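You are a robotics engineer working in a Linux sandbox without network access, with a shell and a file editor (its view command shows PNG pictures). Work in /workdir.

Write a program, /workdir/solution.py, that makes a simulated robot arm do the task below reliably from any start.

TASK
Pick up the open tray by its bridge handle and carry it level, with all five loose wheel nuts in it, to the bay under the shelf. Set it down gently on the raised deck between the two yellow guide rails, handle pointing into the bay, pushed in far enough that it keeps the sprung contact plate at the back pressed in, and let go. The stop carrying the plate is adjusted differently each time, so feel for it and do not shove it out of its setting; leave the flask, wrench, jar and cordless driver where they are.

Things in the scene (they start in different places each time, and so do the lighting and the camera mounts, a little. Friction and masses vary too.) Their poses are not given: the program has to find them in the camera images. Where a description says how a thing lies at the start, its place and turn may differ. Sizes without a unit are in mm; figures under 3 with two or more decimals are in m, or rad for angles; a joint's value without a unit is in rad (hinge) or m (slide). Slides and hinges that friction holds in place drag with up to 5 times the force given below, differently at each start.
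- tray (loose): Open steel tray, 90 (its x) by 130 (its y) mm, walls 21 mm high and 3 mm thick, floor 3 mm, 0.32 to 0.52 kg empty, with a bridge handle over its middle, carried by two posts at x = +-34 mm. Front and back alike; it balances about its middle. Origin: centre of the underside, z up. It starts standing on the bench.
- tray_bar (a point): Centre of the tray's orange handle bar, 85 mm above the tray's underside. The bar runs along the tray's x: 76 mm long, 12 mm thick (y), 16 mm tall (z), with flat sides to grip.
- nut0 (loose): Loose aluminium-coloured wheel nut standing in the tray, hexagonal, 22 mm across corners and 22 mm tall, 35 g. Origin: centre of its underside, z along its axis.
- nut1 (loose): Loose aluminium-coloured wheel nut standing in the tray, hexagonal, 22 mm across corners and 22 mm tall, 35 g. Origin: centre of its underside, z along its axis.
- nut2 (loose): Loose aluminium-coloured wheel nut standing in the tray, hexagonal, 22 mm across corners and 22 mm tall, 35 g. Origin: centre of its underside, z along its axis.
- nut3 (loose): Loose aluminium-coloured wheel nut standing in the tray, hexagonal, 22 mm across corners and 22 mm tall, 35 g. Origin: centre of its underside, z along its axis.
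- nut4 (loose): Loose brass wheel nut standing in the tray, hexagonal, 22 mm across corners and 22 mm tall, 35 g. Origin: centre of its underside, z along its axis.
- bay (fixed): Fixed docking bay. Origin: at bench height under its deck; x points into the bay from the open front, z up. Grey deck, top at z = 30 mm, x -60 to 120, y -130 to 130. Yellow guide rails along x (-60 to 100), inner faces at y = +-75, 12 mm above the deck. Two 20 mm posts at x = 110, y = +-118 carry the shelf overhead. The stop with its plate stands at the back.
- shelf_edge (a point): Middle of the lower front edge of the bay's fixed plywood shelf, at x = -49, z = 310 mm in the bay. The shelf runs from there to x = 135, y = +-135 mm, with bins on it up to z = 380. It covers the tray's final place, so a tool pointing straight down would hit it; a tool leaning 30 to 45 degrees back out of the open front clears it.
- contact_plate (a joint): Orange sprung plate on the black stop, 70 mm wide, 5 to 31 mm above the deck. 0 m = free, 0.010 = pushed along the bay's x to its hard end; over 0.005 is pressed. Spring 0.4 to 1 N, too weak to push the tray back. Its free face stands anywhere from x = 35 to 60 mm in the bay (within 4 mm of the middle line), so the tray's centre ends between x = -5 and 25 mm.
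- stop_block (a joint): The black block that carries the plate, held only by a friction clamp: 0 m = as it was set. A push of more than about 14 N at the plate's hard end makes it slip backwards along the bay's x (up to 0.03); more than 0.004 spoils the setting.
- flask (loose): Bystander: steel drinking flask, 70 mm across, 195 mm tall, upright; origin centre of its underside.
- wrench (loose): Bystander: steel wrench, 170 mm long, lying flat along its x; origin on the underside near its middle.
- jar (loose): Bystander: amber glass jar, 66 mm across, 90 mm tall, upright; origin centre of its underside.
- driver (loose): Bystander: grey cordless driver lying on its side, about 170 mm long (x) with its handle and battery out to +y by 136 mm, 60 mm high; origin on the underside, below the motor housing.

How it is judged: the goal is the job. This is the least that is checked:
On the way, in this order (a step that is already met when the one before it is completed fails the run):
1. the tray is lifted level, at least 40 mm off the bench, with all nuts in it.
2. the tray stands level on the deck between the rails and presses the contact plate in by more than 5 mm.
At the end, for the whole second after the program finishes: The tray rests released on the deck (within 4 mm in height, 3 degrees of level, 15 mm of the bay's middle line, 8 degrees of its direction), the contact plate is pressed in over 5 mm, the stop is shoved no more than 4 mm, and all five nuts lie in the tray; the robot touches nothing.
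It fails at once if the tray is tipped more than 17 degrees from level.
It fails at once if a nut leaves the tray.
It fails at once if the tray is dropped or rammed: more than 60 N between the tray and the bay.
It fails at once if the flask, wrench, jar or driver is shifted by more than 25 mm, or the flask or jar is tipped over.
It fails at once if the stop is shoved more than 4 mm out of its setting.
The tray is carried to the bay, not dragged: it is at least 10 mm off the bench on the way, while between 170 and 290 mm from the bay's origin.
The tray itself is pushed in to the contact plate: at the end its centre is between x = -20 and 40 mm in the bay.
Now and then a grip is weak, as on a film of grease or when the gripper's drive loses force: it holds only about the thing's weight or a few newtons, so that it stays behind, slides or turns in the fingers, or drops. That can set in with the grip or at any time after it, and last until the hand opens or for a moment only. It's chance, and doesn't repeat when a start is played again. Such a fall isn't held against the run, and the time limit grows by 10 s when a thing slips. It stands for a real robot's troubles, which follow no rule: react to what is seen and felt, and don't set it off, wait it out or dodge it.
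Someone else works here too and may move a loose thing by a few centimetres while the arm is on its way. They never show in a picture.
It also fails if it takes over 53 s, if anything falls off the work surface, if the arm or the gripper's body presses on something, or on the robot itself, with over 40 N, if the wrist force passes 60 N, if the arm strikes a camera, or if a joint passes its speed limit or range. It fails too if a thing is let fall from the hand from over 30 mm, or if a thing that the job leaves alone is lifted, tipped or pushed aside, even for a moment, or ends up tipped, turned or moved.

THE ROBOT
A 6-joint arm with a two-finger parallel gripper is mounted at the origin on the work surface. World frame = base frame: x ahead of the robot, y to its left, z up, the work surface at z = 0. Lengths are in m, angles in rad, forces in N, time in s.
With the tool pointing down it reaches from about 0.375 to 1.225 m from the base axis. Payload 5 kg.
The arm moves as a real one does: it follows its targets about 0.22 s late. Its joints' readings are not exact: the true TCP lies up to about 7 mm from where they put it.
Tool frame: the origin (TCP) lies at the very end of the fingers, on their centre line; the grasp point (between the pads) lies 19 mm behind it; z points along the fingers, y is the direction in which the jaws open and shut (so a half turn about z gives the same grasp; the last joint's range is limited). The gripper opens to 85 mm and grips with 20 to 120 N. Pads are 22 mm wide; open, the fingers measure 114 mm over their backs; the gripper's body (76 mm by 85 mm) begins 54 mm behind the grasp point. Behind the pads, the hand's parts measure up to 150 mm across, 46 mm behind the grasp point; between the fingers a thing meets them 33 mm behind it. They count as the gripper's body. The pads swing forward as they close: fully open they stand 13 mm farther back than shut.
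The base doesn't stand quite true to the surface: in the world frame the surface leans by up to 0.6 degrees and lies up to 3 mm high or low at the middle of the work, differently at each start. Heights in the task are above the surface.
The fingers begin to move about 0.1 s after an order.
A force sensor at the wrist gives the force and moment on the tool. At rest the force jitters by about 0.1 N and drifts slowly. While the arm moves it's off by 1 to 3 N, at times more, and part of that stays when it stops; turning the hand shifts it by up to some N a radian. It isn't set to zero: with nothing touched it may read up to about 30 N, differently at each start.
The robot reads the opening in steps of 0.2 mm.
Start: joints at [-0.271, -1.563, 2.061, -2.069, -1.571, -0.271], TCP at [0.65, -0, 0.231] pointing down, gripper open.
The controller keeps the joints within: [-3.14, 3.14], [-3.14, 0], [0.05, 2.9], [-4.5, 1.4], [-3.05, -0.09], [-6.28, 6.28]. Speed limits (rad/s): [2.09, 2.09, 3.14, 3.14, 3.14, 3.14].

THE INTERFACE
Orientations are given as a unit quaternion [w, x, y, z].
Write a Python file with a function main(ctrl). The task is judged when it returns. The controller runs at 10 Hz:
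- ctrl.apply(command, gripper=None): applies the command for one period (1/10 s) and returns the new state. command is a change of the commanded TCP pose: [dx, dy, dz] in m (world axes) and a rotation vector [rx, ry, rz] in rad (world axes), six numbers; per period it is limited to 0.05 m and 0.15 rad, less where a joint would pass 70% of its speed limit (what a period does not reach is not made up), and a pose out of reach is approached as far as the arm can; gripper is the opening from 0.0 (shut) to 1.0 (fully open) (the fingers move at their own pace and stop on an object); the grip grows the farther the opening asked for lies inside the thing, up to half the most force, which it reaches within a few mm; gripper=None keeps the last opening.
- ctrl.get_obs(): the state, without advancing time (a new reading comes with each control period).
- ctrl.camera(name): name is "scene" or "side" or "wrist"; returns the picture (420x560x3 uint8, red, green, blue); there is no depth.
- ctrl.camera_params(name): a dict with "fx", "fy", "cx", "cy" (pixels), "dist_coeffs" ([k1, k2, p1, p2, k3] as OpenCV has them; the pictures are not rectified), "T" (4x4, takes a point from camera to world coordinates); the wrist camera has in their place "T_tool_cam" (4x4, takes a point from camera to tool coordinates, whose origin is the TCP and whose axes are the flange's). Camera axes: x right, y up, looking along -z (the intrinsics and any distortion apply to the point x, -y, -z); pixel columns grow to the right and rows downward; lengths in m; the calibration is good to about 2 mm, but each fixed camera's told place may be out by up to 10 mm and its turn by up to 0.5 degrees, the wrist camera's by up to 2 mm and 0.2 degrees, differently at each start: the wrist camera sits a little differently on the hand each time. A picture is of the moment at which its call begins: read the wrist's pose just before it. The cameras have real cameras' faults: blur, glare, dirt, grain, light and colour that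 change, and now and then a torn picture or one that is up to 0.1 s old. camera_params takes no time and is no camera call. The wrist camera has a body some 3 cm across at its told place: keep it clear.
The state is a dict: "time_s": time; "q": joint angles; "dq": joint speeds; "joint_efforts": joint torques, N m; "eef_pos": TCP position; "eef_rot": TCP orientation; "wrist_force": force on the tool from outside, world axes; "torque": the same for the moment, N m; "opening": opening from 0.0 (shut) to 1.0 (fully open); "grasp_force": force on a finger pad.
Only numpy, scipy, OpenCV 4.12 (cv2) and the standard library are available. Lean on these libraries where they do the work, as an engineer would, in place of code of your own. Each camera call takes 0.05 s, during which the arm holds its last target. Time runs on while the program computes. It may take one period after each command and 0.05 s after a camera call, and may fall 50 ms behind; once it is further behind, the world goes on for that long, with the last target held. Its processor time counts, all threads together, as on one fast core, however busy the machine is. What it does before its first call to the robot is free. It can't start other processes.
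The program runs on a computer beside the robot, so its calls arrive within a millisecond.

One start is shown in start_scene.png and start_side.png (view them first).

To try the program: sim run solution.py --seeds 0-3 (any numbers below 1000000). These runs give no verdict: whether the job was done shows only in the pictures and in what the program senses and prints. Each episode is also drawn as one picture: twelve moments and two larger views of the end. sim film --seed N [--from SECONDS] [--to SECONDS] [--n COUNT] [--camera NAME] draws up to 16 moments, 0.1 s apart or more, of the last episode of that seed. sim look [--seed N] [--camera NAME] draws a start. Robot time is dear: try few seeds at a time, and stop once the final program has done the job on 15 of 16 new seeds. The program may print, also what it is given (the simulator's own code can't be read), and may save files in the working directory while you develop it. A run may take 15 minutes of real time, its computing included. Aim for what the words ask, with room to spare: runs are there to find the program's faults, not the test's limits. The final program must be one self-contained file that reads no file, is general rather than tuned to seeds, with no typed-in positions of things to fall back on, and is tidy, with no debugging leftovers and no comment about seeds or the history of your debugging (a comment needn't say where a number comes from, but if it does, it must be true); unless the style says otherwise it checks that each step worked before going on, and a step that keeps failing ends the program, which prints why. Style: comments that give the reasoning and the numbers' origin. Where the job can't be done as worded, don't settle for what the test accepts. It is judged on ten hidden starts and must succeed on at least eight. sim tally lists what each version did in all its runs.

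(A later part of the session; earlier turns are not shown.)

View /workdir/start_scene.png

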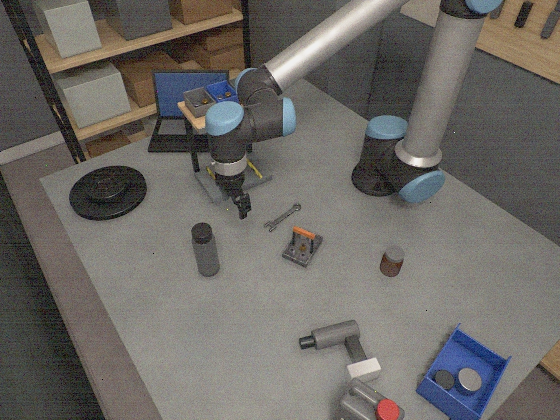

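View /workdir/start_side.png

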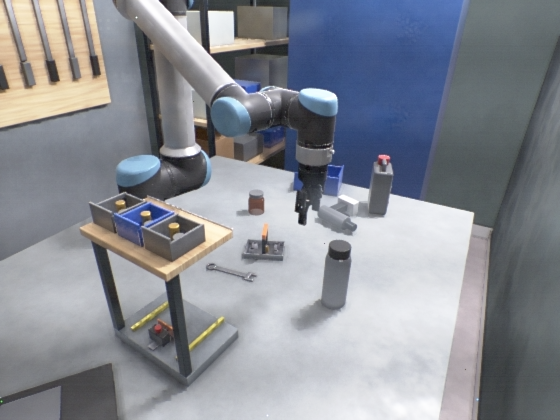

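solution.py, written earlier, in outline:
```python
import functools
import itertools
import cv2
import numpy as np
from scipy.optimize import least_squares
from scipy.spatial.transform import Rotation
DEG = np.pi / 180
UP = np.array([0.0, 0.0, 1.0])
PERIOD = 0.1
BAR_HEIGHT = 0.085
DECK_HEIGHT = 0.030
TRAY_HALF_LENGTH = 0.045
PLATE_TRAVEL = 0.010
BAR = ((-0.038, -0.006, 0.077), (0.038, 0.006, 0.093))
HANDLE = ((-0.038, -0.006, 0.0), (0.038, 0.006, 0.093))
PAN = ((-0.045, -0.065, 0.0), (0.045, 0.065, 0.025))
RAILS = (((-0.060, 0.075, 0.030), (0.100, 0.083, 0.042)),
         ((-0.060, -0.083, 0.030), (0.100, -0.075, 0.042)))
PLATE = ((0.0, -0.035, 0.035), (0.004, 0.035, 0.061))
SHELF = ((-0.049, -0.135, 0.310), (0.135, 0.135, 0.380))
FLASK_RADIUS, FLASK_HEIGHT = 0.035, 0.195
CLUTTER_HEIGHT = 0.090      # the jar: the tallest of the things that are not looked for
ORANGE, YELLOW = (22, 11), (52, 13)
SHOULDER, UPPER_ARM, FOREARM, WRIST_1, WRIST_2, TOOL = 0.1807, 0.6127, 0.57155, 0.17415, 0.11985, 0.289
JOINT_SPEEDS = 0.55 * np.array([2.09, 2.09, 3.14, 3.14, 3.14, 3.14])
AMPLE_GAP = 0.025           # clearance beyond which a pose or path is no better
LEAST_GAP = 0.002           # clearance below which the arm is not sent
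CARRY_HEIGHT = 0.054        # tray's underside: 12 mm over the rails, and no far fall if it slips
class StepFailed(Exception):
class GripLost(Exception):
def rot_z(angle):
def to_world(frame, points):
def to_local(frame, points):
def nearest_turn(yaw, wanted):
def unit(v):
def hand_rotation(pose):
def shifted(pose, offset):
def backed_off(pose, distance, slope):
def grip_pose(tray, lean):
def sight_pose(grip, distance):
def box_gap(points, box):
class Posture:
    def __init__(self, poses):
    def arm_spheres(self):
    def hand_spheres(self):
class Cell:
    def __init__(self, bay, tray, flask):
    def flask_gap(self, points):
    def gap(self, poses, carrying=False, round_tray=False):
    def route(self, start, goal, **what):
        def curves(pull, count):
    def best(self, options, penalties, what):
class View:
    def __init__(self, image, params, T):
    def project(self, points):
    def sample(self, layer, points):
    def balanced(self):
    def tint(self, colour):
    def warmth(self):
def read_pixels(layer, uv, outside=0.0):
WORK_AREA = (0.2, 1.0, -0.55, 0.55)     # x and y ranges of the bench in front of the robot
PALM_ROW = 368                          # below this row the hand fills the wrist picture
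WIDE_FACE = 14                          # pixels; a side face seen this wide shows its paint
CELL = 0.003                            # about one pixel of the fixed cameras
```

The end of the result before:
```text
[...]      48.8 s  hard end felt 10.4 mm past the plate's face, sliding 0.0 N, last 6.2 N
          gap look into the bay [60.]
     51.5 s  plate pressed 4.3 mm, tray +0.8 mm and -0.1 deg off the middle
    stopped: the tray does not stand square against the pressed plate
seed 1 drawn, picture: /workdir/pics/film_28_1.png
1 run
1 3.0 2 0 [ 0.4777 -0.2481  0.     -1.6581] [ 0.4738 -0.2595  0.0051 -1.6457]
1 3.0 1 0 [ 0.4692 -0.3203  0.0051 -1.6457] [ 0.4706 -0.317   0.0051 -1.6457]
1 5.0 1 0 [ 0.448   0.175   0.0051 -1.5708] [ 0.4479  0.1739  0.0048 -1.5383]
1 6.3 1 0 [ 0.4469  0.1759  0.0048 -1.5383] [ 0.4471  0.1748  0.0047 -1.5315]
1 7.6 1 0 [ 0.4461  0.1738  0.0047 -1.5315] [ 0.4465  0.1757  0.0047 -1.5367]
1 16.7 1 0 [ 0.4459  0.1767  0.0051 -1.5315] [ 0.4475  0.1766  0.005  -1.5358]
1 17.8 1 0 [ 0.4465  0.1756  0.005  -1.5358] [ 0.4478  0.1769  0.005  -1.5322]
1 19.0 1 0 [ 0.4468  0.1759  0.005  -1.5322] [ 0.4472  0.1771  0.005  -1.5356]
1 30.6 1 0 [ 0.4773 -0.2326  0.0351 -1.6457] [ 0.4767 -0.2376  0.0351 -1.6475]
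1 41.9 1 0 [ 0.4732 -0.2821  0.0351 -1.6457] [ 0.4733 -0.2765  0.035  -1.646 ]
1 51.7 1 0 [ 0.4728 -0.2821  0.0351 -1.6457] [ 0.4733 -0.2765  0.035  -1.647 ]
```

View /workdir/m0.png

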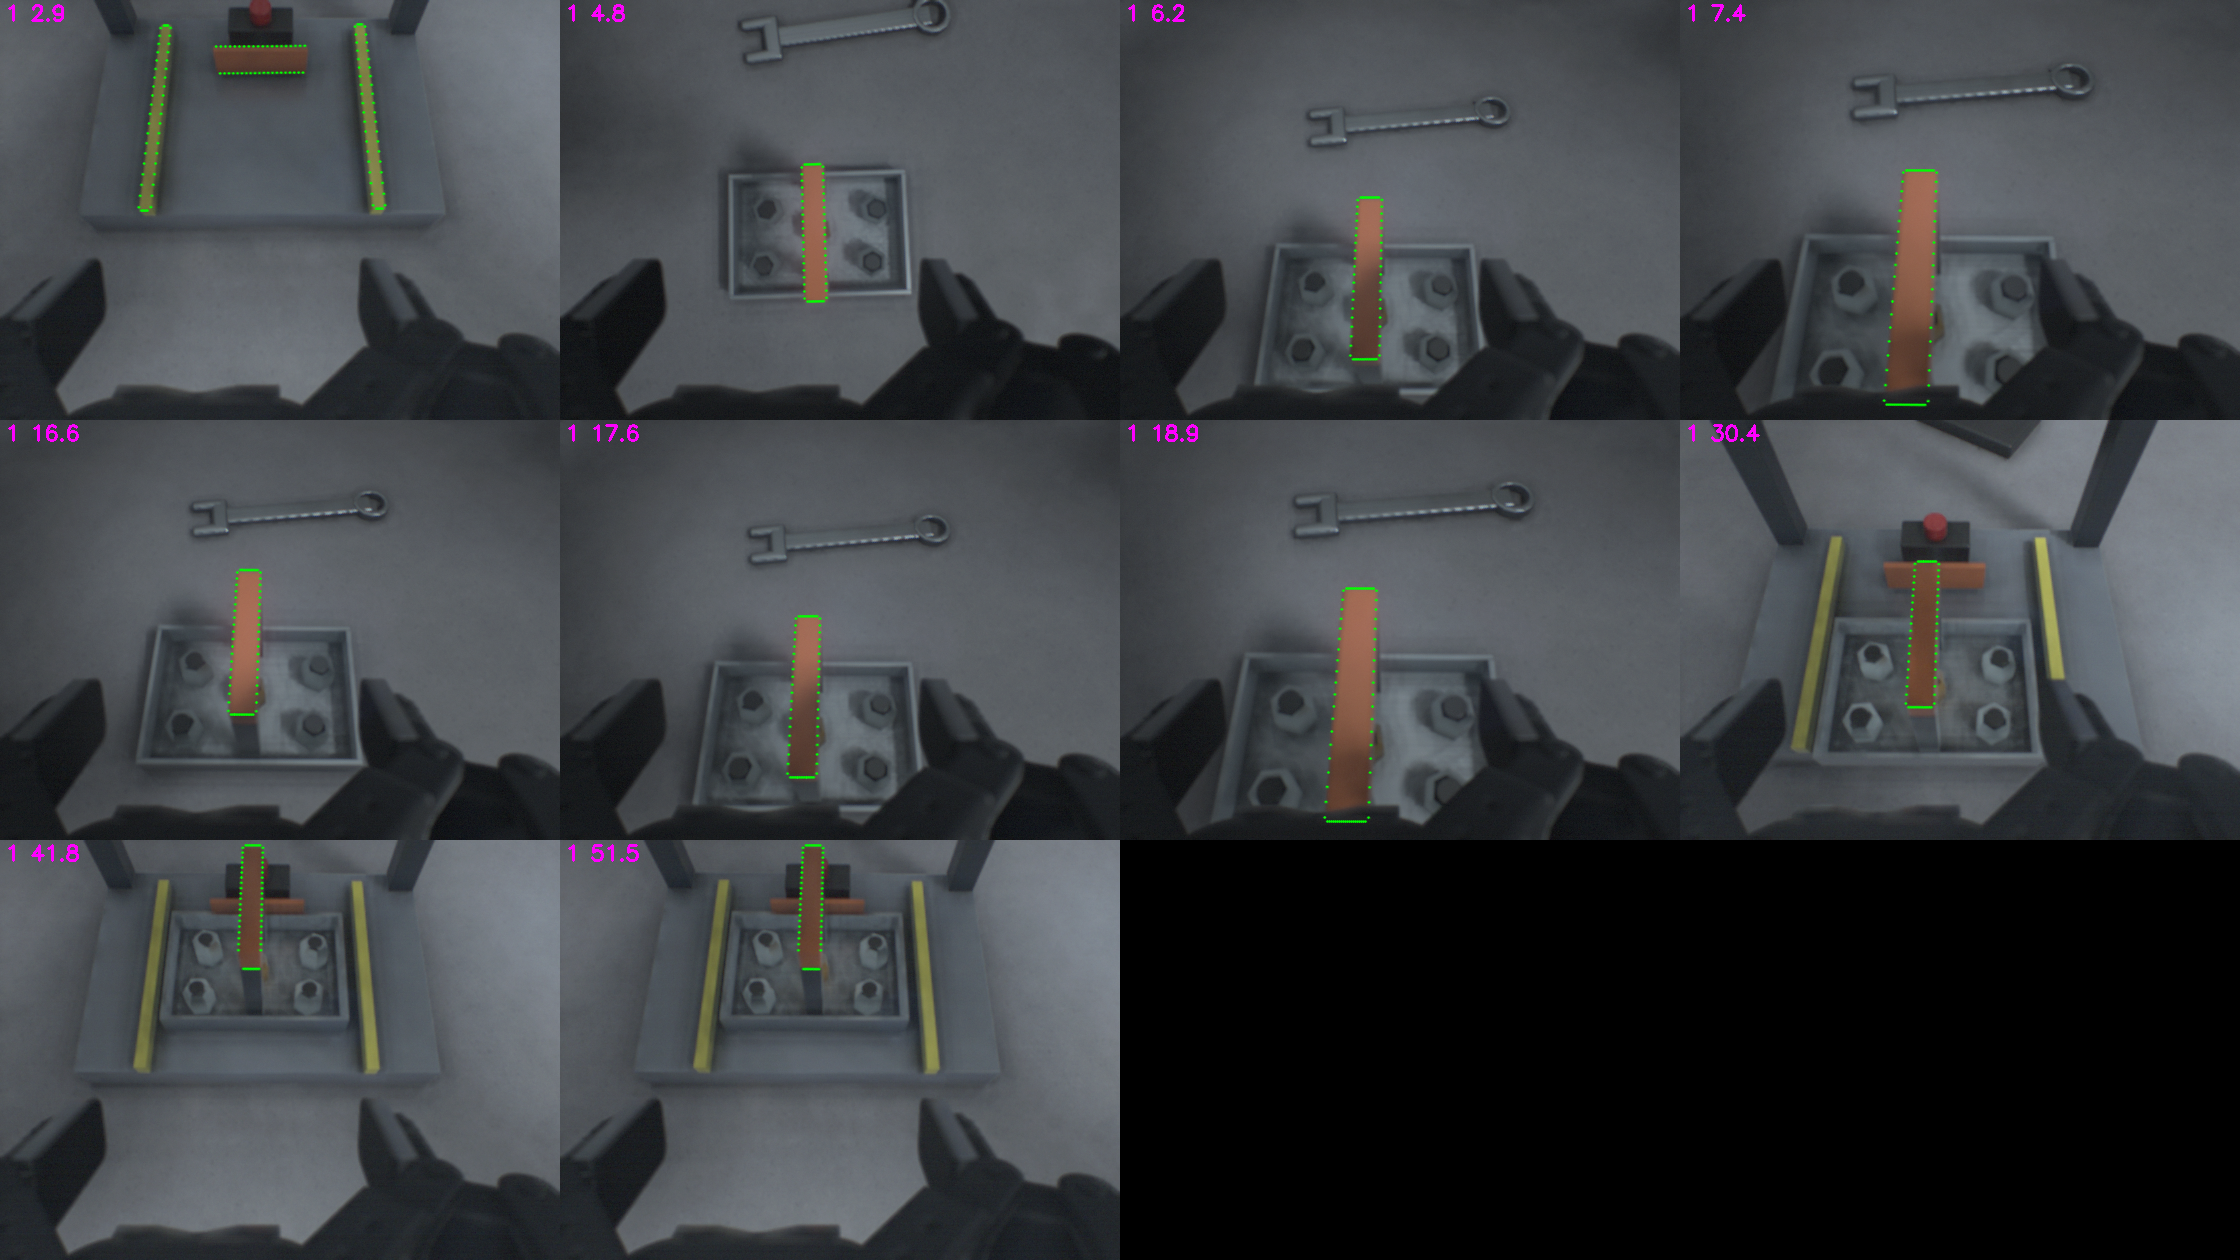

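```bash
cd /workdir; cat > log.py <<'E'
import sys,pickle;from solution import *
np.set_printoptions(precision=4,suppress=True,linewidth=200)
steps,pics,fits,cell=pickle.load(open(f'd/run{sys.argv[1]}.pkl','rb'));a,b=map(float,sys.argv[2:4]);bay=cell['bay'];f0=None
for c,g,o in steps:
    if a<=o['time_s']<=b:
        f=o['wrist_force']@rot_z(bay[3]);f0=f if f0 is None else f0
        print('%.2f'%o['time_s'],(c[:3]@rot_z(bay[3])*1000).round(1),(to_local(bay,o['eef_pos'])*1000).round(1),(f-f0).round(1),(o['torque']@rot_z(bay[3])).round(2),'%.1f'%(o['opening']*85),round(o['grasp_force'],1))
T=[]
for t,n,k,im,p,M in pics:
    if a<=t<=b and n=='wrist':
        im=im[:,130:400,::-1].copy();cv2.putText(im,f'{t:.2f}',(5,20),0,.7,(255,0,255),2);T.append(im)
if T:
    while len(T)%7:T.append(T[0]*0)
    cv2.imwrite('m1.png',np.vstack([np.hstack(T[i:i+7]) for i in range(0,len(T),7)]))
E
python3 log.py 1 27 29.5;python3 log.py 1 33 39.6;  python3 log.py 1 7.3 16; python3 -c "
import pickle,cv2,numpy as np
s,p,f,c=pickle.load(open('d/run1.pkl','rb'))
cv2.imwrite('m0.png',cv2.convertScaleAbs(cv2.resize(p[-1][3][:220,130:400,::-1],None,fx=5,fy=5,interpolation=cv2.INTER_CUBIC),alpha=1.6))"
```

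View /workdir/m1.png

View /workdir/m0.png

```text
27.04 [0. 0. 0.] [-12.6  -0.3 111.4] [0. 0. 0.] [0.02 2.75 0.05] 10.7 59.2
27.14 [0. 0. 0.] [-12.6  -0.3 111.4] [-0.1 -0.2 -0.1] [0.01 2.75 0.01] 10.7 59.2
27.24 [0. 0. 0.] [-12.6  -0.3 111.4] [-0.2 -0.1  0.1] [0.02 2.73 0.02] 10.7 59.2
27.34 [0. 0. 0.] [-12.6  -0.3 111.4] [-0.2  0.   0.1] [0.01 2.74 0.01] 10.7 59.3
27.44 [0. 0. 0.] [-12.6  -0.3 111.5] [-0.2 -0.1  0. ] [0.03 2.75 0.01] 10.7 59.2
27.54 [0. 0. 0.] [-12.6  -0.3 111.4] [-0.1  0.2 -0.1] [0.03 2.76 0.01] 10.7 59.2
27.64 [ 0.   0.  -0.5] [-12.6  -0.3 111.4] [-0.1 -0.  -0.2] [ 0.02  2.76 -0.  ] 10.7 59.2
27.74 [ 0.   0.  -0.5] [-12.6  -0.3 111.3] [ 0.1 -0.2  0.3] [ 0.02  2.76 -0.01] 10.7 59.2
27.84 [ 0.   0.  -0.5] [-12.6  -0.3 110.9] [-0.1 -0.1  0. ] [0.03 2.77 0.02] 10.7 59.2
27.94 [ 0.   0.  -0.5] [-12.6  -0.3 110.5] [-0.2  0.   0.1] [ 0.02  2.76 -0.01] 10.7 59.2
28.04 [ 0.   0.  -0.5] [-12.6  -0.3 110. ] [-0.2  0.  -0.1] [0.01 2.77 0.04] 10.7 59.3
28.14 [ 0.   0.  -0.5] [-12.6  -0.3 109.5] [0.1 0.2 0.1] [0.04 2.77 0.01] 10.7 59.2
28.24 [ 0.   0.  -0.5] [-12.6  -0.3 109. ] [ 0. -0.  0.] [0.01 2.77 0.02] 10.7 59.2
28.34 [ 0.   0.  -0.5] [-12.6  -0.3 108.5] [ 0.   0.3 -0.1] [0.02 2.75 0.02] 10.7 59.2
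28.44 [ 0.   0.  -0.5] [-12.6  -0.3 108. ] [ 0.2  0.2 -0.1] [0.03 2.77 0.01] 10.7 59.2
28.54 [ 0.   0.  -0.5] [-12.6  -0.3 107.5] [0.5 0.  0.1] [0.02 2.75 0.01] 10.7 59.2
28.64 [ 0.   0.  -0.5] [-12.6  -0.3 107.1] [ 0.3 -0.   1.1] [ 0.06  2.5  -0.02] 10.7 59.4
28.74 [ 0.   0.  -0.5] [-12.5  -0.2 106.7] [-0.7 -0.7  3.8] [ 0.07  2.   -0.08] 10.7 59.6
28.84 [-0.1 -0.2  0.8] [-12.4  -0.  106.5] [-1.3 -0.6  7.7] [ 0.    1.26 -0.12] 10.7 60.1
28.94 [0. 0. 0.] [-12.4  -0.  106.5] [0.7 0.8 4.7] [0.29 1.45 0.16] 10.7 59.7
29.04 [0. 0. 0.] [-12.5  -0.1 106.6] [-0.   0.1  5.8] [0.02 1.61 0.03] 24.1 0.0
29.14 [0. 0. 0.] [-12.5  -0.2 106.7] [-0.   0.   5.7] [0.02 1.61 0.05] 38.9 0.0
29.24 [0. 0. 0.] [-12.5  -0.2 106.7] [-0.4  0.1  5.6] [0.   1.6  0.03] 53.8 0.0
29.34 [-3.1 -0.   3. ] [-12.6  -0.2 106.8] [ 0.3 -0.1  5.3] [0.01 1.61 0.03] 68.1 0.0
29.44 [-6.2 -0.   6. ] [-13.7  -0.2 107.8] [ 0.2 -0.1  5.2] [0.01 1.58 0.06] 81.5 0.0
33.09 [ 5.4  0.  -6.9] [-104.1    1.3   56.7] [0. 0. 0.] [-0.06  1.3  -0.13] 0.0 0.0
33.19 [ 2.7  0.  -3.4] [-99.3   1.2  50.4] [-0.6  0.6 -0.1] [-0.03  1.29 -0.14] 0.0 0.0
33.29 [0. 0. 0.] [-95.1   1.2  45. ] [-0.4  1.   0.1] [-0.05  1.3  -0.12] 0.0 0.0
33.39 [0. 0. 0.] [-92.5   1.1  41.8] [-0.5  0.4 -0.8] [-0.05  1.28 -0.14] 0.0 0.0
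33.49 [0. 0. 0.] [-91.4   1.1  40.3] [-0.7  0.2 -0. ] [-0.07  1.28 -0.15] 0.0 0.0
33.59 [0. 0. 0.] [-90.9   1.   39.7] [-0.9  0.2  0. ] [-0.05  1.27 -0.13] 0.0 0.0
33.69 [0. 0. 0.] [-90.7   1.1  39.5] [-0.9  0.4 -0. ] [-0.05  1.28 -0.13] 0.0 0.0
33.79 [0.8 0.  0. ] [-90.6   1.1  39.4] [-0.8  0.5 -0. ] [-0.07  1.28 -0.13] 0.0 0.0
33.89 [ 1.7 -0.   0. ] [-90.3   1.1  39.3] [-0.6  0.4 -0. ] [-0.07  1.29 -0.12] 0.0 0.0
33.99 [2.5 0.  0. ] [-89.4   1.1  39.3] [-0.4  0.7  0.2] [-0.05  1.29 -0.14] 0.0 0.0
34.09 [2.5 0.  0. ] [-87.8   1.1  39.3] [-0.6  0.2 -0.1] [-0.06  1.29 -0.14] 0.0 0.0
34.19 [ 2.5 -0.   0. ] [-85.8   1.1  39.3] [-0.6  0.2 -0.3] [-0.05  1.29 -0.13] 0.0 0.0
34.29 [ 2.5 -0.   0. ] [-83.4   1.1  39.3] [-0.5  0.2  0.1] [-0.04  1.28 -0.12] 0.0 0.0
34.39 [2.5 0.  0. ] [-81.    1.1  39.3] [-0.6  0.1 -0.2] [-0.04  1.29 -0.12] 0.0 0.0
34.49 [2.5 0.  0. ] [-78.6   1.1  39.3] [-1.   0.2 -0. ] [-0.06  1.28 -0.13] 0.0 0.0
34.59 [ 2.5 -0.   0. ] [-76.1   1.1  39.3] [-0.6  0.4  0. ] [-0.07  1.3  -0.12] 0.0 0.0
34.69 [2.5 0.  0. ] [-73.6   1.1  39.3] [-0.6  0.4  0.1] [-0.06  1.29 -0.15] 0.0 0.0
34.79 [ 2.5 -0.   0. ] [-71.1   1.1  39.3] [-0.6  0.2 -0. ] [-0.04  1.29 -0.12] 0.0 0.0
34.89 [2.5 0.  0. ] [-68.6   1.1  39.3] [-0.3  0.6 -0.3] [-0.06  1.27 -0.13] 0.0 0.0
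34.99 [ 2.5 -0.   0. ] [-66.2   1.1  39.3] [-1.3  0.4  0.5] [-0.04  1.45 -0.1 ] -0.0 0.5
35.09 [ 2.5 -0.   0. ] [-63.7   1.1  39.3] [-1.8  0.6  0.5] [-0.06  1.5  -0.12] -0.0 0.6
35.19 [2.5 0.  0. ] [-61.2   1.1  39.3] [-1.8  0.4  0. ] [-0.06  1.49 -0.12] -0.0 0.6
35.29 [ 2.5 -0.   0. ] [-58.7   1.1  39.3] [-2.1  0.4  0.1] [-0.07  1.5  -0.14] -0.0 0.7
35.39 [2.5 0.  0. ] [-56.3   1.1  39.3] [-2.5  0.7  0.3] [-0.06  1.47 -0.13] -0.0 0.7
35.49 [2.5 0.  0. ] [-53.8   1.1  39.3] [-1.8  0.5  0.9] [-0.05  1.48 -0.12] -0.0 0.7
35.59 [ 2.5 -0.   0. ] [-51.3   1.1  39.3] [-2.1  0.2  0.5] [-0.05  1.49 -0.13] -0.0 0.7
35.69 [ 2.5 -0.   0. ] [-48.8   1.1  39.3] [-2.1  0.5  1.1] [-0.05  1.47 -0.12] -0.0 0.7
35.79 [2.5 0.  0. ] [-46.3   1.1  39.3] [-1.9  0.5  0.9] [-0.05  1.46 -0.14] -0.0 0.7
35.89 [2.5 0.  0. ] [-43.8   1.1  39.3] [-2.2  0.   1. ] [-0.06  1.45 -0.14] -0.0 0.7
35.99 [ 1.7 -0.   0. ] [-41.4   1.1  39.3] [-1.8  0.1  1.2] [-0.06  1.46 -0.14] -0.0 0.7
36.09 [0.8 0.  0. ] [-39.2   1.1  39.3] [-2.   0.3  0.4] [-0.07  1.44 -0.14] -0.0 0.7
36.19 [ 0.3 -0.   0. ] [-37.5   1.1  39.3] [-2.   0.   0.9] [-0.05  1.43 -0.13] -0.0 0.7
36.29 [ 0.3 -0.   0. ] [-36.5   1.1  39.3] [-2.4  0.4  1. ] [-0.05  1.44 -0.14] -0.0 0.7
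36.39 [ 0.3 -0.   0. ] [-35.9   1.1  39.3] [-1.8  0.6  0.9] [-0.06  1.43 -0.13] -0.0 0.7
36.49 [0.3 0.  0. ] [-35.5   1.1  39.3] [-2.1  0.4  1. ] [-0.06  1.43 -0.13] -0.0 0.7
36.59 [ 0.3 -0.   0. ] [-35.1   1.1  39.3] [-2.1  0.1  0.7] [-0.06  1.4  -0.13] -0.0 0.7
36.69 [ 0.3 -0.   0. ] [-34.8   1.1  39.3] [-1.9  0.4  1.2] [-0.05  1.42 -0.14] -0.0 0.7
36.79 [ 0.3 -0.   0. ] [-34.5   1.1  39.3] [-2.   0.2  0.7] [-0.05  1.42 -0.13] -0.0 0.7
36.89 [ 0.3 -0.   0. ] [-34.2   1.1  39.3] [-2.1  0.2  0.9] [-0.07  1.41 -0.13] -0.0 0.7
36.99 [ 0.3 -0.   0. ] [-33.9   1.1  39.3] [-2.1  0.3  1. ] [-0.06  1.42 -0.13] -0.0 0.7
37.09 [ 0.3 -0.   0. ] [-33.6   1.1  39.3] [-1.9  0.5  1.2] [-0.05  1.41 -0.13] -0.0 0.7
37.19 [ 0.3 -0.   0. ] [-33.3   1.1  39.3] [-2.7  0.4  1.2] [-0.06  1.47 -0.14] -0.0 0.9
37.29 [ 0.3 -0.   0. ] [-33.    1.1  39.3] [-2.7  0.3  1.4] [-0.07  1.46 -0.16] -0.0 0.9
37.39 [ 0.3 -0.   0. ] [-32.7   1.1  39.3] [-3.   0.2  1.3] [-0.08  1.47 -0.15] -0.0 0.9
37.49 [0.3 0.  0. ] [-32.4   1.1  39.3] [-2.7  0.4  1.2] [-0.1   1.47 -0.16] -0.0 1.0
37.59 [ 0.3 -0.   0. ] [-32.1   1.1  39.3] [-3.   0.3  1.4] [-0.08  1.48 -0.14] -0.0 1.0
37.69 [ 0.3 -0.   0. ] [-31.8   1.1  39.3] [-2.6  0.5  1.3] [-0.09  1.47 -0.18] -0.0 1.0
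37.79 [ 0.3 -0.   0. ] [-31.5   1.1  39.3] [-2.7  0.4  1.2] [-0.1   1.46 -0.17] -0.0 1.0
37.89 [ 0.3 -0.   0. ] [-31.2   1.1  39.3] [-2.8  0.2  1.5] [-0.08  1.47 -0.18] -0.0 1.0
37.99 [ 0.3 -0.   0. ] [-30.9   1.1  39.3] [-2.8  0.4  1.3] [-0.1   1.47 -0.16] -0.0 1.0
38.09 [ 0.3 -0.   0. ] [-30.6   1.1  39.3] [-2.9  0.1  1.4] [-0.09  1.48 -0.16] -0.0 1.0
38.19 [ 0.3 -0.   0. ] [-30.3   1.1  39.3] [-2.9  0.2  1. ] [-0.1   1.49 -0.16] -0.0 1.0
38.29 [ 0.3 -0.   0. ] [-30.    1.1  39.3] [-2.9  0.6  1.3] [-0.09  1.48 -0.17] -0.0 1.0
38.39 [ 0.3 -0.   0. ] [-29.7   1.1  39.3] [-2.8  0.3  1.7] [-0.11  1.47 -0.16] -0.0 1.0
38.49 [0.3 0.  0. ] [-29.4   1.1  39.3] [-2.9  0.5  1.4] [-0.11  1.47 -0.17] -0.0 1.1
38.59 [ 0.3 -0.   0. ] [-29.1   1.1  39.3] [-2.9  0.4  1.4] [-0.1   1.48 -0.17] -0.0 1.1
38.69 [ 0.3 -0.   0. ] [-28.8   1.1  39.3] [-3.   0.4  1.4] [-0.11  1.49 -0.16] -0.0 1.1
38.79 [ 0.3 -0.   0. ] [-28.5   1.1  39.3] [-4.1  0.3  2.3] [-0.12  1.68 -0.19] -0.0 1.7
38.89 [ 0.3 -0.   0. ] [-28.3   1.1  39.3] [-7.6  0.1  3.8] [-0.17  2.12 -0.22] -0.0 3.4
38.99 [-3.  0.  0.] [-28.2   1.1  39.3] [-9.8 -0.2  5.5] [-0.22  2.38 -0.3 ] -0.0 4.6
39.09 [-3.1  0.   3.9] [-28.9   1.1  39.4] [-1.2  0.3  0.2] [-0.06  1.3  -0.12] -0.0 0.1
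39.19 [-6.2 -0.   7.9] [-30.9   1.   40.8] [-0.7  0.7 -0.3] [-0.05  1.3  -0.14] -0.0 0.0
39.29 [-6.2 -0.   7.9] [-34.5   1.1  44.8] [-0.6 -0.4 -0.4] [-0.05  1.28 -0.14] -0.0 0.0
39.39 [-6.2 -0.   7.9] [-39.5   1.1  50.9] [-0.9 -0.7 -0.3] [-0.04  1.29 -0.12] -0.0 0.0
39.49 [-6.2 -0.   7.9] [-45.1   1.2  58.1] [-1.   0.2 -0.3] [-0.08  1.29 -0.12] -0.0 0.0
39.59 [-3.1  0.   3.9] [-51.    1.3  65.6] [-1.2  0.6 -0.1] [-0.06  1.28 -0.13] -0.0 0.0
7.34 [0. 0. 0.] [-421.9  -58.1   76.1] [0. 0. 0.] [-0.15  1.62  0.02] 85.0 0.0
7.44 [0. 0. 0.] [-421.8  -58.1   75.7] [ 0.2 -0.   0.3] [-0.17  1.59  0.01] 85.0 0.0
7.69 [0. 0. 0.] [-421.7  -58.    75.5] [ 0.2  0.1 -0. ] [-0.16  1.59  0.02] 85.0 0.0
7.79 [0. 0. 0.] [-421.7  -58.    75.5] [0.2 0.  0.1] [-0.17  1.6   0.01] 72.8 0.0
7.89 [0. 0. 0.] [-421.7  -58.    75.5] [0.2 0.2 0.1] [-0.16  1.62  0.  ] 58.7 0.0
7.99 [0. 0. 0.] [-421.7  -58.    75.5] [0.  0.3 0.3] [-0.15  1.6   0.02] 43.8 0.0
8.09 [0. 0. 0.] [-421.7  -58.    75.5] [0.2 0.1 0.3] [-0.16  1.6   0.02] 28.0 0.0
8.19 [0. 0. 0.] [-421.7  -58.1   75.5] [-0.   0.3  0.4] [-0.12  1.51  0.03] 12.2 0.2
8.29 [0. 0. 0.] [-421.7  -57.9   75.6] [ 0.  -0.1  1.7] [-0.05  1.32 -0.  ] 10.9 59.9
8.39 [0. 0. 0.] [-421.7  -57.9   75.6] [0.2 0.1 1.6] [-0.04  1.33  0.01] 10.9 59.9
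8.64 [0. 0. 0.] [-421.7  -57.9   75.6] [ 0.2 -0.   1.7] [-0.05  1.33  0.01] 10.9 59.9
8.74 [0. 0. 0.] [-421.7  -57.9   75.6] [0.1 0.  1.7] [-0.03  1.31  0.01] 10.9 59.9
8.84 [0.  0.  2.3] [-421.7  -57.9   75.6] [ 0.2  1.1 -1.9] [0.11 2.04 0.2 ] 10.9 59.7
8.94 [0.  0.  4.5] [-421.6  -58.3   76.1] [ 0.1 -0.5 -6.2] [-0.37  2.85 -0.07] 10.9 59.2
9.04 [0.  0.  6.8] [-421.6  -58.4   78.4] [ 0.3  0.3 -6.6] [-0.32  2.82 -0.03] 10.9 59.2
9.19 [0.  0.  9.1] [-421.6  -58.3   84.7] [ 0.1  0.2 -5.9] [-0.34  2.85 -0.02] 10.3 63.4
9.29 [0.  0.  9.1] [-421.6  -58.4   90.2] [-0.6  0.3 -6.4] [-0.28  2.83  0.01] 10.3 63.4
9.39 [0.  0.  9.1] [-421.6  -58.3   97.5] [ 0.2 -0.2 -6.7] [-0.28  2.79 -0.01] 10.3 63.4
9.59 [0. 0. 0.] [-421.7  -58.2  111.4] [-0.2  0.1 -4.9] [-0.28  2.68 -0.  ] 10.3 63.5
9.69 [0. 0. 0.] [-421.7  -58.2  114.1] [-0.   0.6 -5.4] [-0.28  2.72 -0.01] 10.3 63.4
9.79 [0. 0. 0.] [-421.7  -58.3  115.2] [ 0.3  0.2 -5.5] [-0.29  2.75 -0.  ] 10.3 63.4
9.89 [0. 0. 0.] [-421.6  -58.3  115.7] [ 0.3  0.4 -5.8] [-0.28  2.76 -0.  ] 10.3 63.4
9.99 [0. 0. 0.] [-421.6  -58.4  115.8] [ 0.2 -0.1 -6. ] [-0.26  2.76  0.  ] 10.3 63.4
10.09 [0. 0. 0.] [-421.6  -58.4  115.9] [ 0.   0.3 -5.9] [-0.29  2.77  0.01] 10.3 63.4
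10.19 [0. 0. 0.] [-421.6  -58.4  115.9] [-0.   0.2 -6.1] [-0.29  2.77  0.01] 10.3 63.4
10.29 [ 0.   0.  -1.9] [-421.6  -58.4  115.9] [ 0.2  0.5 -5.8] [-0.27  2.74  0.02] 10.3 63.4
10.39 [ 0.   0.  -3.9] [-421.6  -58.3  115.2] [ 0.1  0.2 -5.7] [-0.3   2.73  0.01] 10.3 63.4
10.49 [ 0.   0.  -3.9] [-421.7  -58.3  113.3] [ 0.3  0.4 -5.7] [-0.28  2.74 -0.02] 10.3 63.4
10.59 [ 0.   0.  -3.9] [-421.7  -58.3  110.3] [ 0.1  0.5 -5.8] [-0.29  2.75  0.01] 10.3 63.4
10.69 [ 0.   0.  -1.9] [-421.6  -58.3  106.8] [ 0.6  0.2 -5.8] [-0.29  2.77  0.01] 10.3 63.4
10.79 [0. 0. 0.] [-421.6  -58.4  103.8] [-0.2  0.1 -5.8] [-0.28  2.79  0.01] 10.3 63.4
10.89 [0. 0. 0.] [-421.6  -58.4  101.9] [-0.1  0.2 -6. ] [-0.3   2.8   0.02] 10.3 63.4
10.99 [ 0.   0.  -0.5] [-421.6  -58.4  101.1] [ 0.2  0.5 -5.8] [-0.27  2.78  0.02] 10.3 63.4
11.09 [ 0.   0.  -0.5] [-421.6  -58.4  100.6] [ 0.3  0.1 -5.6] [-0.28  2.77 -0.01] 10.3 63.4
11.19 [ 0.   0.  -0.5] [-421.6  -58.4  100.1] [-0.   0.1 -5.5] [-0.29  2.76  0.  ] 10.3 63.4
11.29 [ 0.   0.  -0.5] [-421.6  -58.4   99.6] [ 0.2  0.5 -5.6] [-0.29  2.77  0.  ] 10.3 63.4
11.39 [ 0.   0.  -0.5] [-421.6  -58.4   99.1] [ 0.2  0.5 -5.9] [-0.28  2.76  0.01] 10.3 63.4
11.49 [ 0.   0.  -0.5] [-421.6  -58.4   98.6] [ 0.2  0.3 -5.9] [-0.28  2.76  0.02] 10.3 63.4
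11.59 [ 0.   0.  -0.5] [-421.6  -58.4   98.2] [ 0.3  0.  -5.7] [-0.28  2.77  0.  ] 10.3 63.4
11.69 [ 0.   0.  -0.5] [-421.6  -58.4   97.7] [ 0.1  0.1 -5.8] [-0.29  2.76 -0.01] 10.3 63.4
11.79 [ 0.   0.  -0.5] [-421.6  -58.4   97.2] [ 0.2  0.3 -5.8] [-0.29  2.76 -0.01] 10.3 63.4
11.89 [ 0.   0.  -0.5] [-421.6  -58.4   96.7] [ 0.1  0.3 -5.5] [-0.28  2.78 -0.01] 10.3 63.4
11.99 [ 0.   0.  -0.5] [-421.6  -58.4   96.2] [ 0.6  0.6 -5.5] [-0.26  2.77 -0.02] 10.3 63.4
12.09 [ 0.   0.  -0.5] [-421.6  -58.4   95.7] [ 0.2  0.5 -5.8] [-0.27  2.76 -0.  ] 10.3 63.4
12.19 [ 0.   0.  -0.5] [-421.6  -58.4   95.2] [ 0.1  0.1 -5.5] [-0.28  2.76  0.01] 10.3 63.4
12.29 [ 0.   0.  -0.5] [-421.6  -58.4   94.7] [ 0.1  0.4 -5.4] [-0.31  2.76  0.02] 10.3 63.4
12.39 [ 0.   0.  -0.5] [-421.6  -58.4   94.2] [ 0.3  0.5 -5.7] [-0.31  2.78  0.  ] 10.3 63.4
12.49 [ 0.   0.  -0.5] [-421.6  -58.4   93.7] [ 0.1  0.1 -5.2] [-0.29  2.77 -0.  ] 10.3 63.4
12.59 [ 0.   0.  -0.5] [-421.6  -58.4   93.2] [-0.3  0.3 -5.5] [-0.28  2.77  0.  ] 10.3 63.4
12.69 [ 0.   0.  -0.5] [-421.6  -58.4   92.7] [-0.1 -0.  -5.1] [-0.27  2.77  0.  ] 10.3 63.4
12.79 [ 0.   0.  -0.5] [-421.6  -58.4   92.2] [ 0.   0.1 -5.4] [-0.28  2.77  0.02] 10.3 63.4
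12.89 [ 0.   0.  -0.5] [-421.6  -58.4   91.7] [ 0.2  0.4 -5.7] [-0.28  2.76  0.01] 10.3 63.4
12.99 [ 0.   0.  -0.5] [-421.6  -58.4   91.2] [ 0.1  0.4 -5.4] [-0.3   2.75  0.  ] 10.3 63.4
13.09 [ 0.   0.  -0.5] [-421.6  -58.4   90.7] [-0.2  0.3 -5.7] [-0.29  2.77 -0.01] 10.3 63.4
13.19 [ 0.   0.  -0.5] [-421.6  -58.4   90.2] [ 0.   0.1 -5.7] [-0.29  2.77 -0.01] 10.3 63.4
13.29 [ 0.   0.  -0.5] [-421.6  -58.3   89.7] [-0.1  0.1 -5.5] [-0.28  2.76 -0.  ] 10.3 63.4
13.39 [ 0.   0.  -0.5] [-421.6  -58.4   89.2] [-0.1  0.2 -5.7] [-0.27  2.77  0.01] 10.3 63.4
13.49 [ 0.   0.  -0.5] [-421.6  -58.4   88.7] [ 0.1  0.2 -5.6] [-0.27  2.76  0.02] 10.3 63.4
13.59 [ 0.   0.  -0.5] [-421.6  -58.4   88.2] [ 0.3  0.4 -5.5] [-0.28  2.76 -0.01] 10.3 63.4
13.69 [ 0.   0.  -0.5] [-421.6  -58.4   87.7] [ 0.1  0.3 -5.7] [-0.28  2.76  0.01] 10.3 63.4
13.79 [ 0.   0.  -0.5] [-421.6  -58.3   87.2] [ 0.   0.4 -5.8] [-0.28  2.77 -0.01] 10.3 63.4
13.89 [ 0.   0.  -0.5] [-421.6  -58.4   86.7] [ 0.2  0.4 -5.9] [-0.28  2.77  0.01] 10.3 63.4
13.99 [ 0.   0.  -0.5] [-421.6  -58.4   86.2] [ 0.   0.5 -5.7] [-0.3   2.77  0.01] 10.3 63.4
14.09 [ 0.   0.  -0.5] [-421.6  -58.4   85.7] [ 0.1  0.1 -5.4] [-0.28  2.76  0.  ] 10.3 63.4
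14.19 [ 0.   0.  -0.5] [-421.6  -58.4   85.2] [ 0.2  0.3 -5.2] [-0.27  2.76  0.01] 10.3 63.4
14.29 [ 0.   0.  -0.5] [-421.6  -58.4   84.7] [-0.3  0.3 -5.4] [-0.26  2.75  0.  ] 10.3 63.4
14.39 [ 0.   0.  -0.5] [-421.6  -58.4   84.2] [ 0.1  0.3 -5.7] [-0.29  2.77  0.01] 10.3 63.4
14.49 [ 0.   0.  -0.5] [-421.6  -58.4   83.7] [ 0.   0.2 -5.5] [-0.29  2.77 -0.01] 10.3 63.4
14.59 [ 0.   0.  -0.5] [-421.6  -58.4   83.2] [ 0.   0.2 -5.8] [-0.29  2.75  0.01] 10.3 63.4
14.69 [ 0.   0.  -0.5] [-421.6  -58.4   82.7] [ 0.2  0.3 -5.9] [-0.28  2.76  0.  ] 10.3 63.4
14.79 [ 0.   0.  -0.5] [-421.6  -58.4   82.2] [ 0.3  0.3 -5.1] [-0.26  2.69 -0.01] 10.3 63.5
14.89 [ 0.   0.  -0.5] [-421.6  -58.3   81.8] [ 0.2 -0.2 -2.5] [-0.19  2.14 -0.12] 10.3 63.8
14.99 [ 0.1 -0.2  0.9] [-421.7  -58.1   81.4] [ 0.1 -1.4  3.3] [-0.22  1.04 -0.34] 10.3 64.4
15.09 [0. 0. 0.] [-421.7  -58.1   81.5] [ 0.4  0.9 -1.6] [0.15 2.04 0.13] 10.3 63.8
15.19 [0. 0. 0.] [-421.7  -58.2   81.6] [0.2 0.1 0. ] [-0.17  1.59  0.01] 23.5 0.0
15.29 [0. 0. 0.] [-421.7  -58.2   81.7] [0.2 0.3 0.2] [-0.16  1.61  0.01] 38.4 0.0
15.39 [0. 0. 0.] [-421.6  -58.2   81.7] [0.2 0.1 0.1] [-0.15  1.6   0.01] 53.2 0.0
15.49 [-3.1 -0.4  3. ] [-421.7  -58.3   81.8] [ 0.4  0.3 -0.2] [-0.16  1.6   0.02] 67.7 0.0
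15.59 [-6.2 -0.7  6. ] [-422.8  -58.5   82.9] [ 0.5  0.  -0.5] [-0.15  1.59  0.02] 81.1 0.0
15.69 [-9.3 -1.1  9. ] [-426.   -58.8   86. ] [ 0.5  0.2 -1.2] [-0.15  1.59  0.02] 85.0 0.0
15.79 [-9.3 -1.1  9. ] [-431.9  -59.4   91.6] [ 0.2  0.4 -0.9] [-0.16  1.6   0.01] 85.0 0.0
15.89 [-9.3 -1.1  9. ] [-439.8  -60.2   99.1] [ 0.4  0.3 -0.8] [-0.17  1.61  0.01] 85.0 0.0
15.99 [-6.2 -0.7  6. ] [-448.4  -61.   107.5] [ 0.5  0.3 -0.1] [-0.15  1.62  0.03] 85.0 0.0
```

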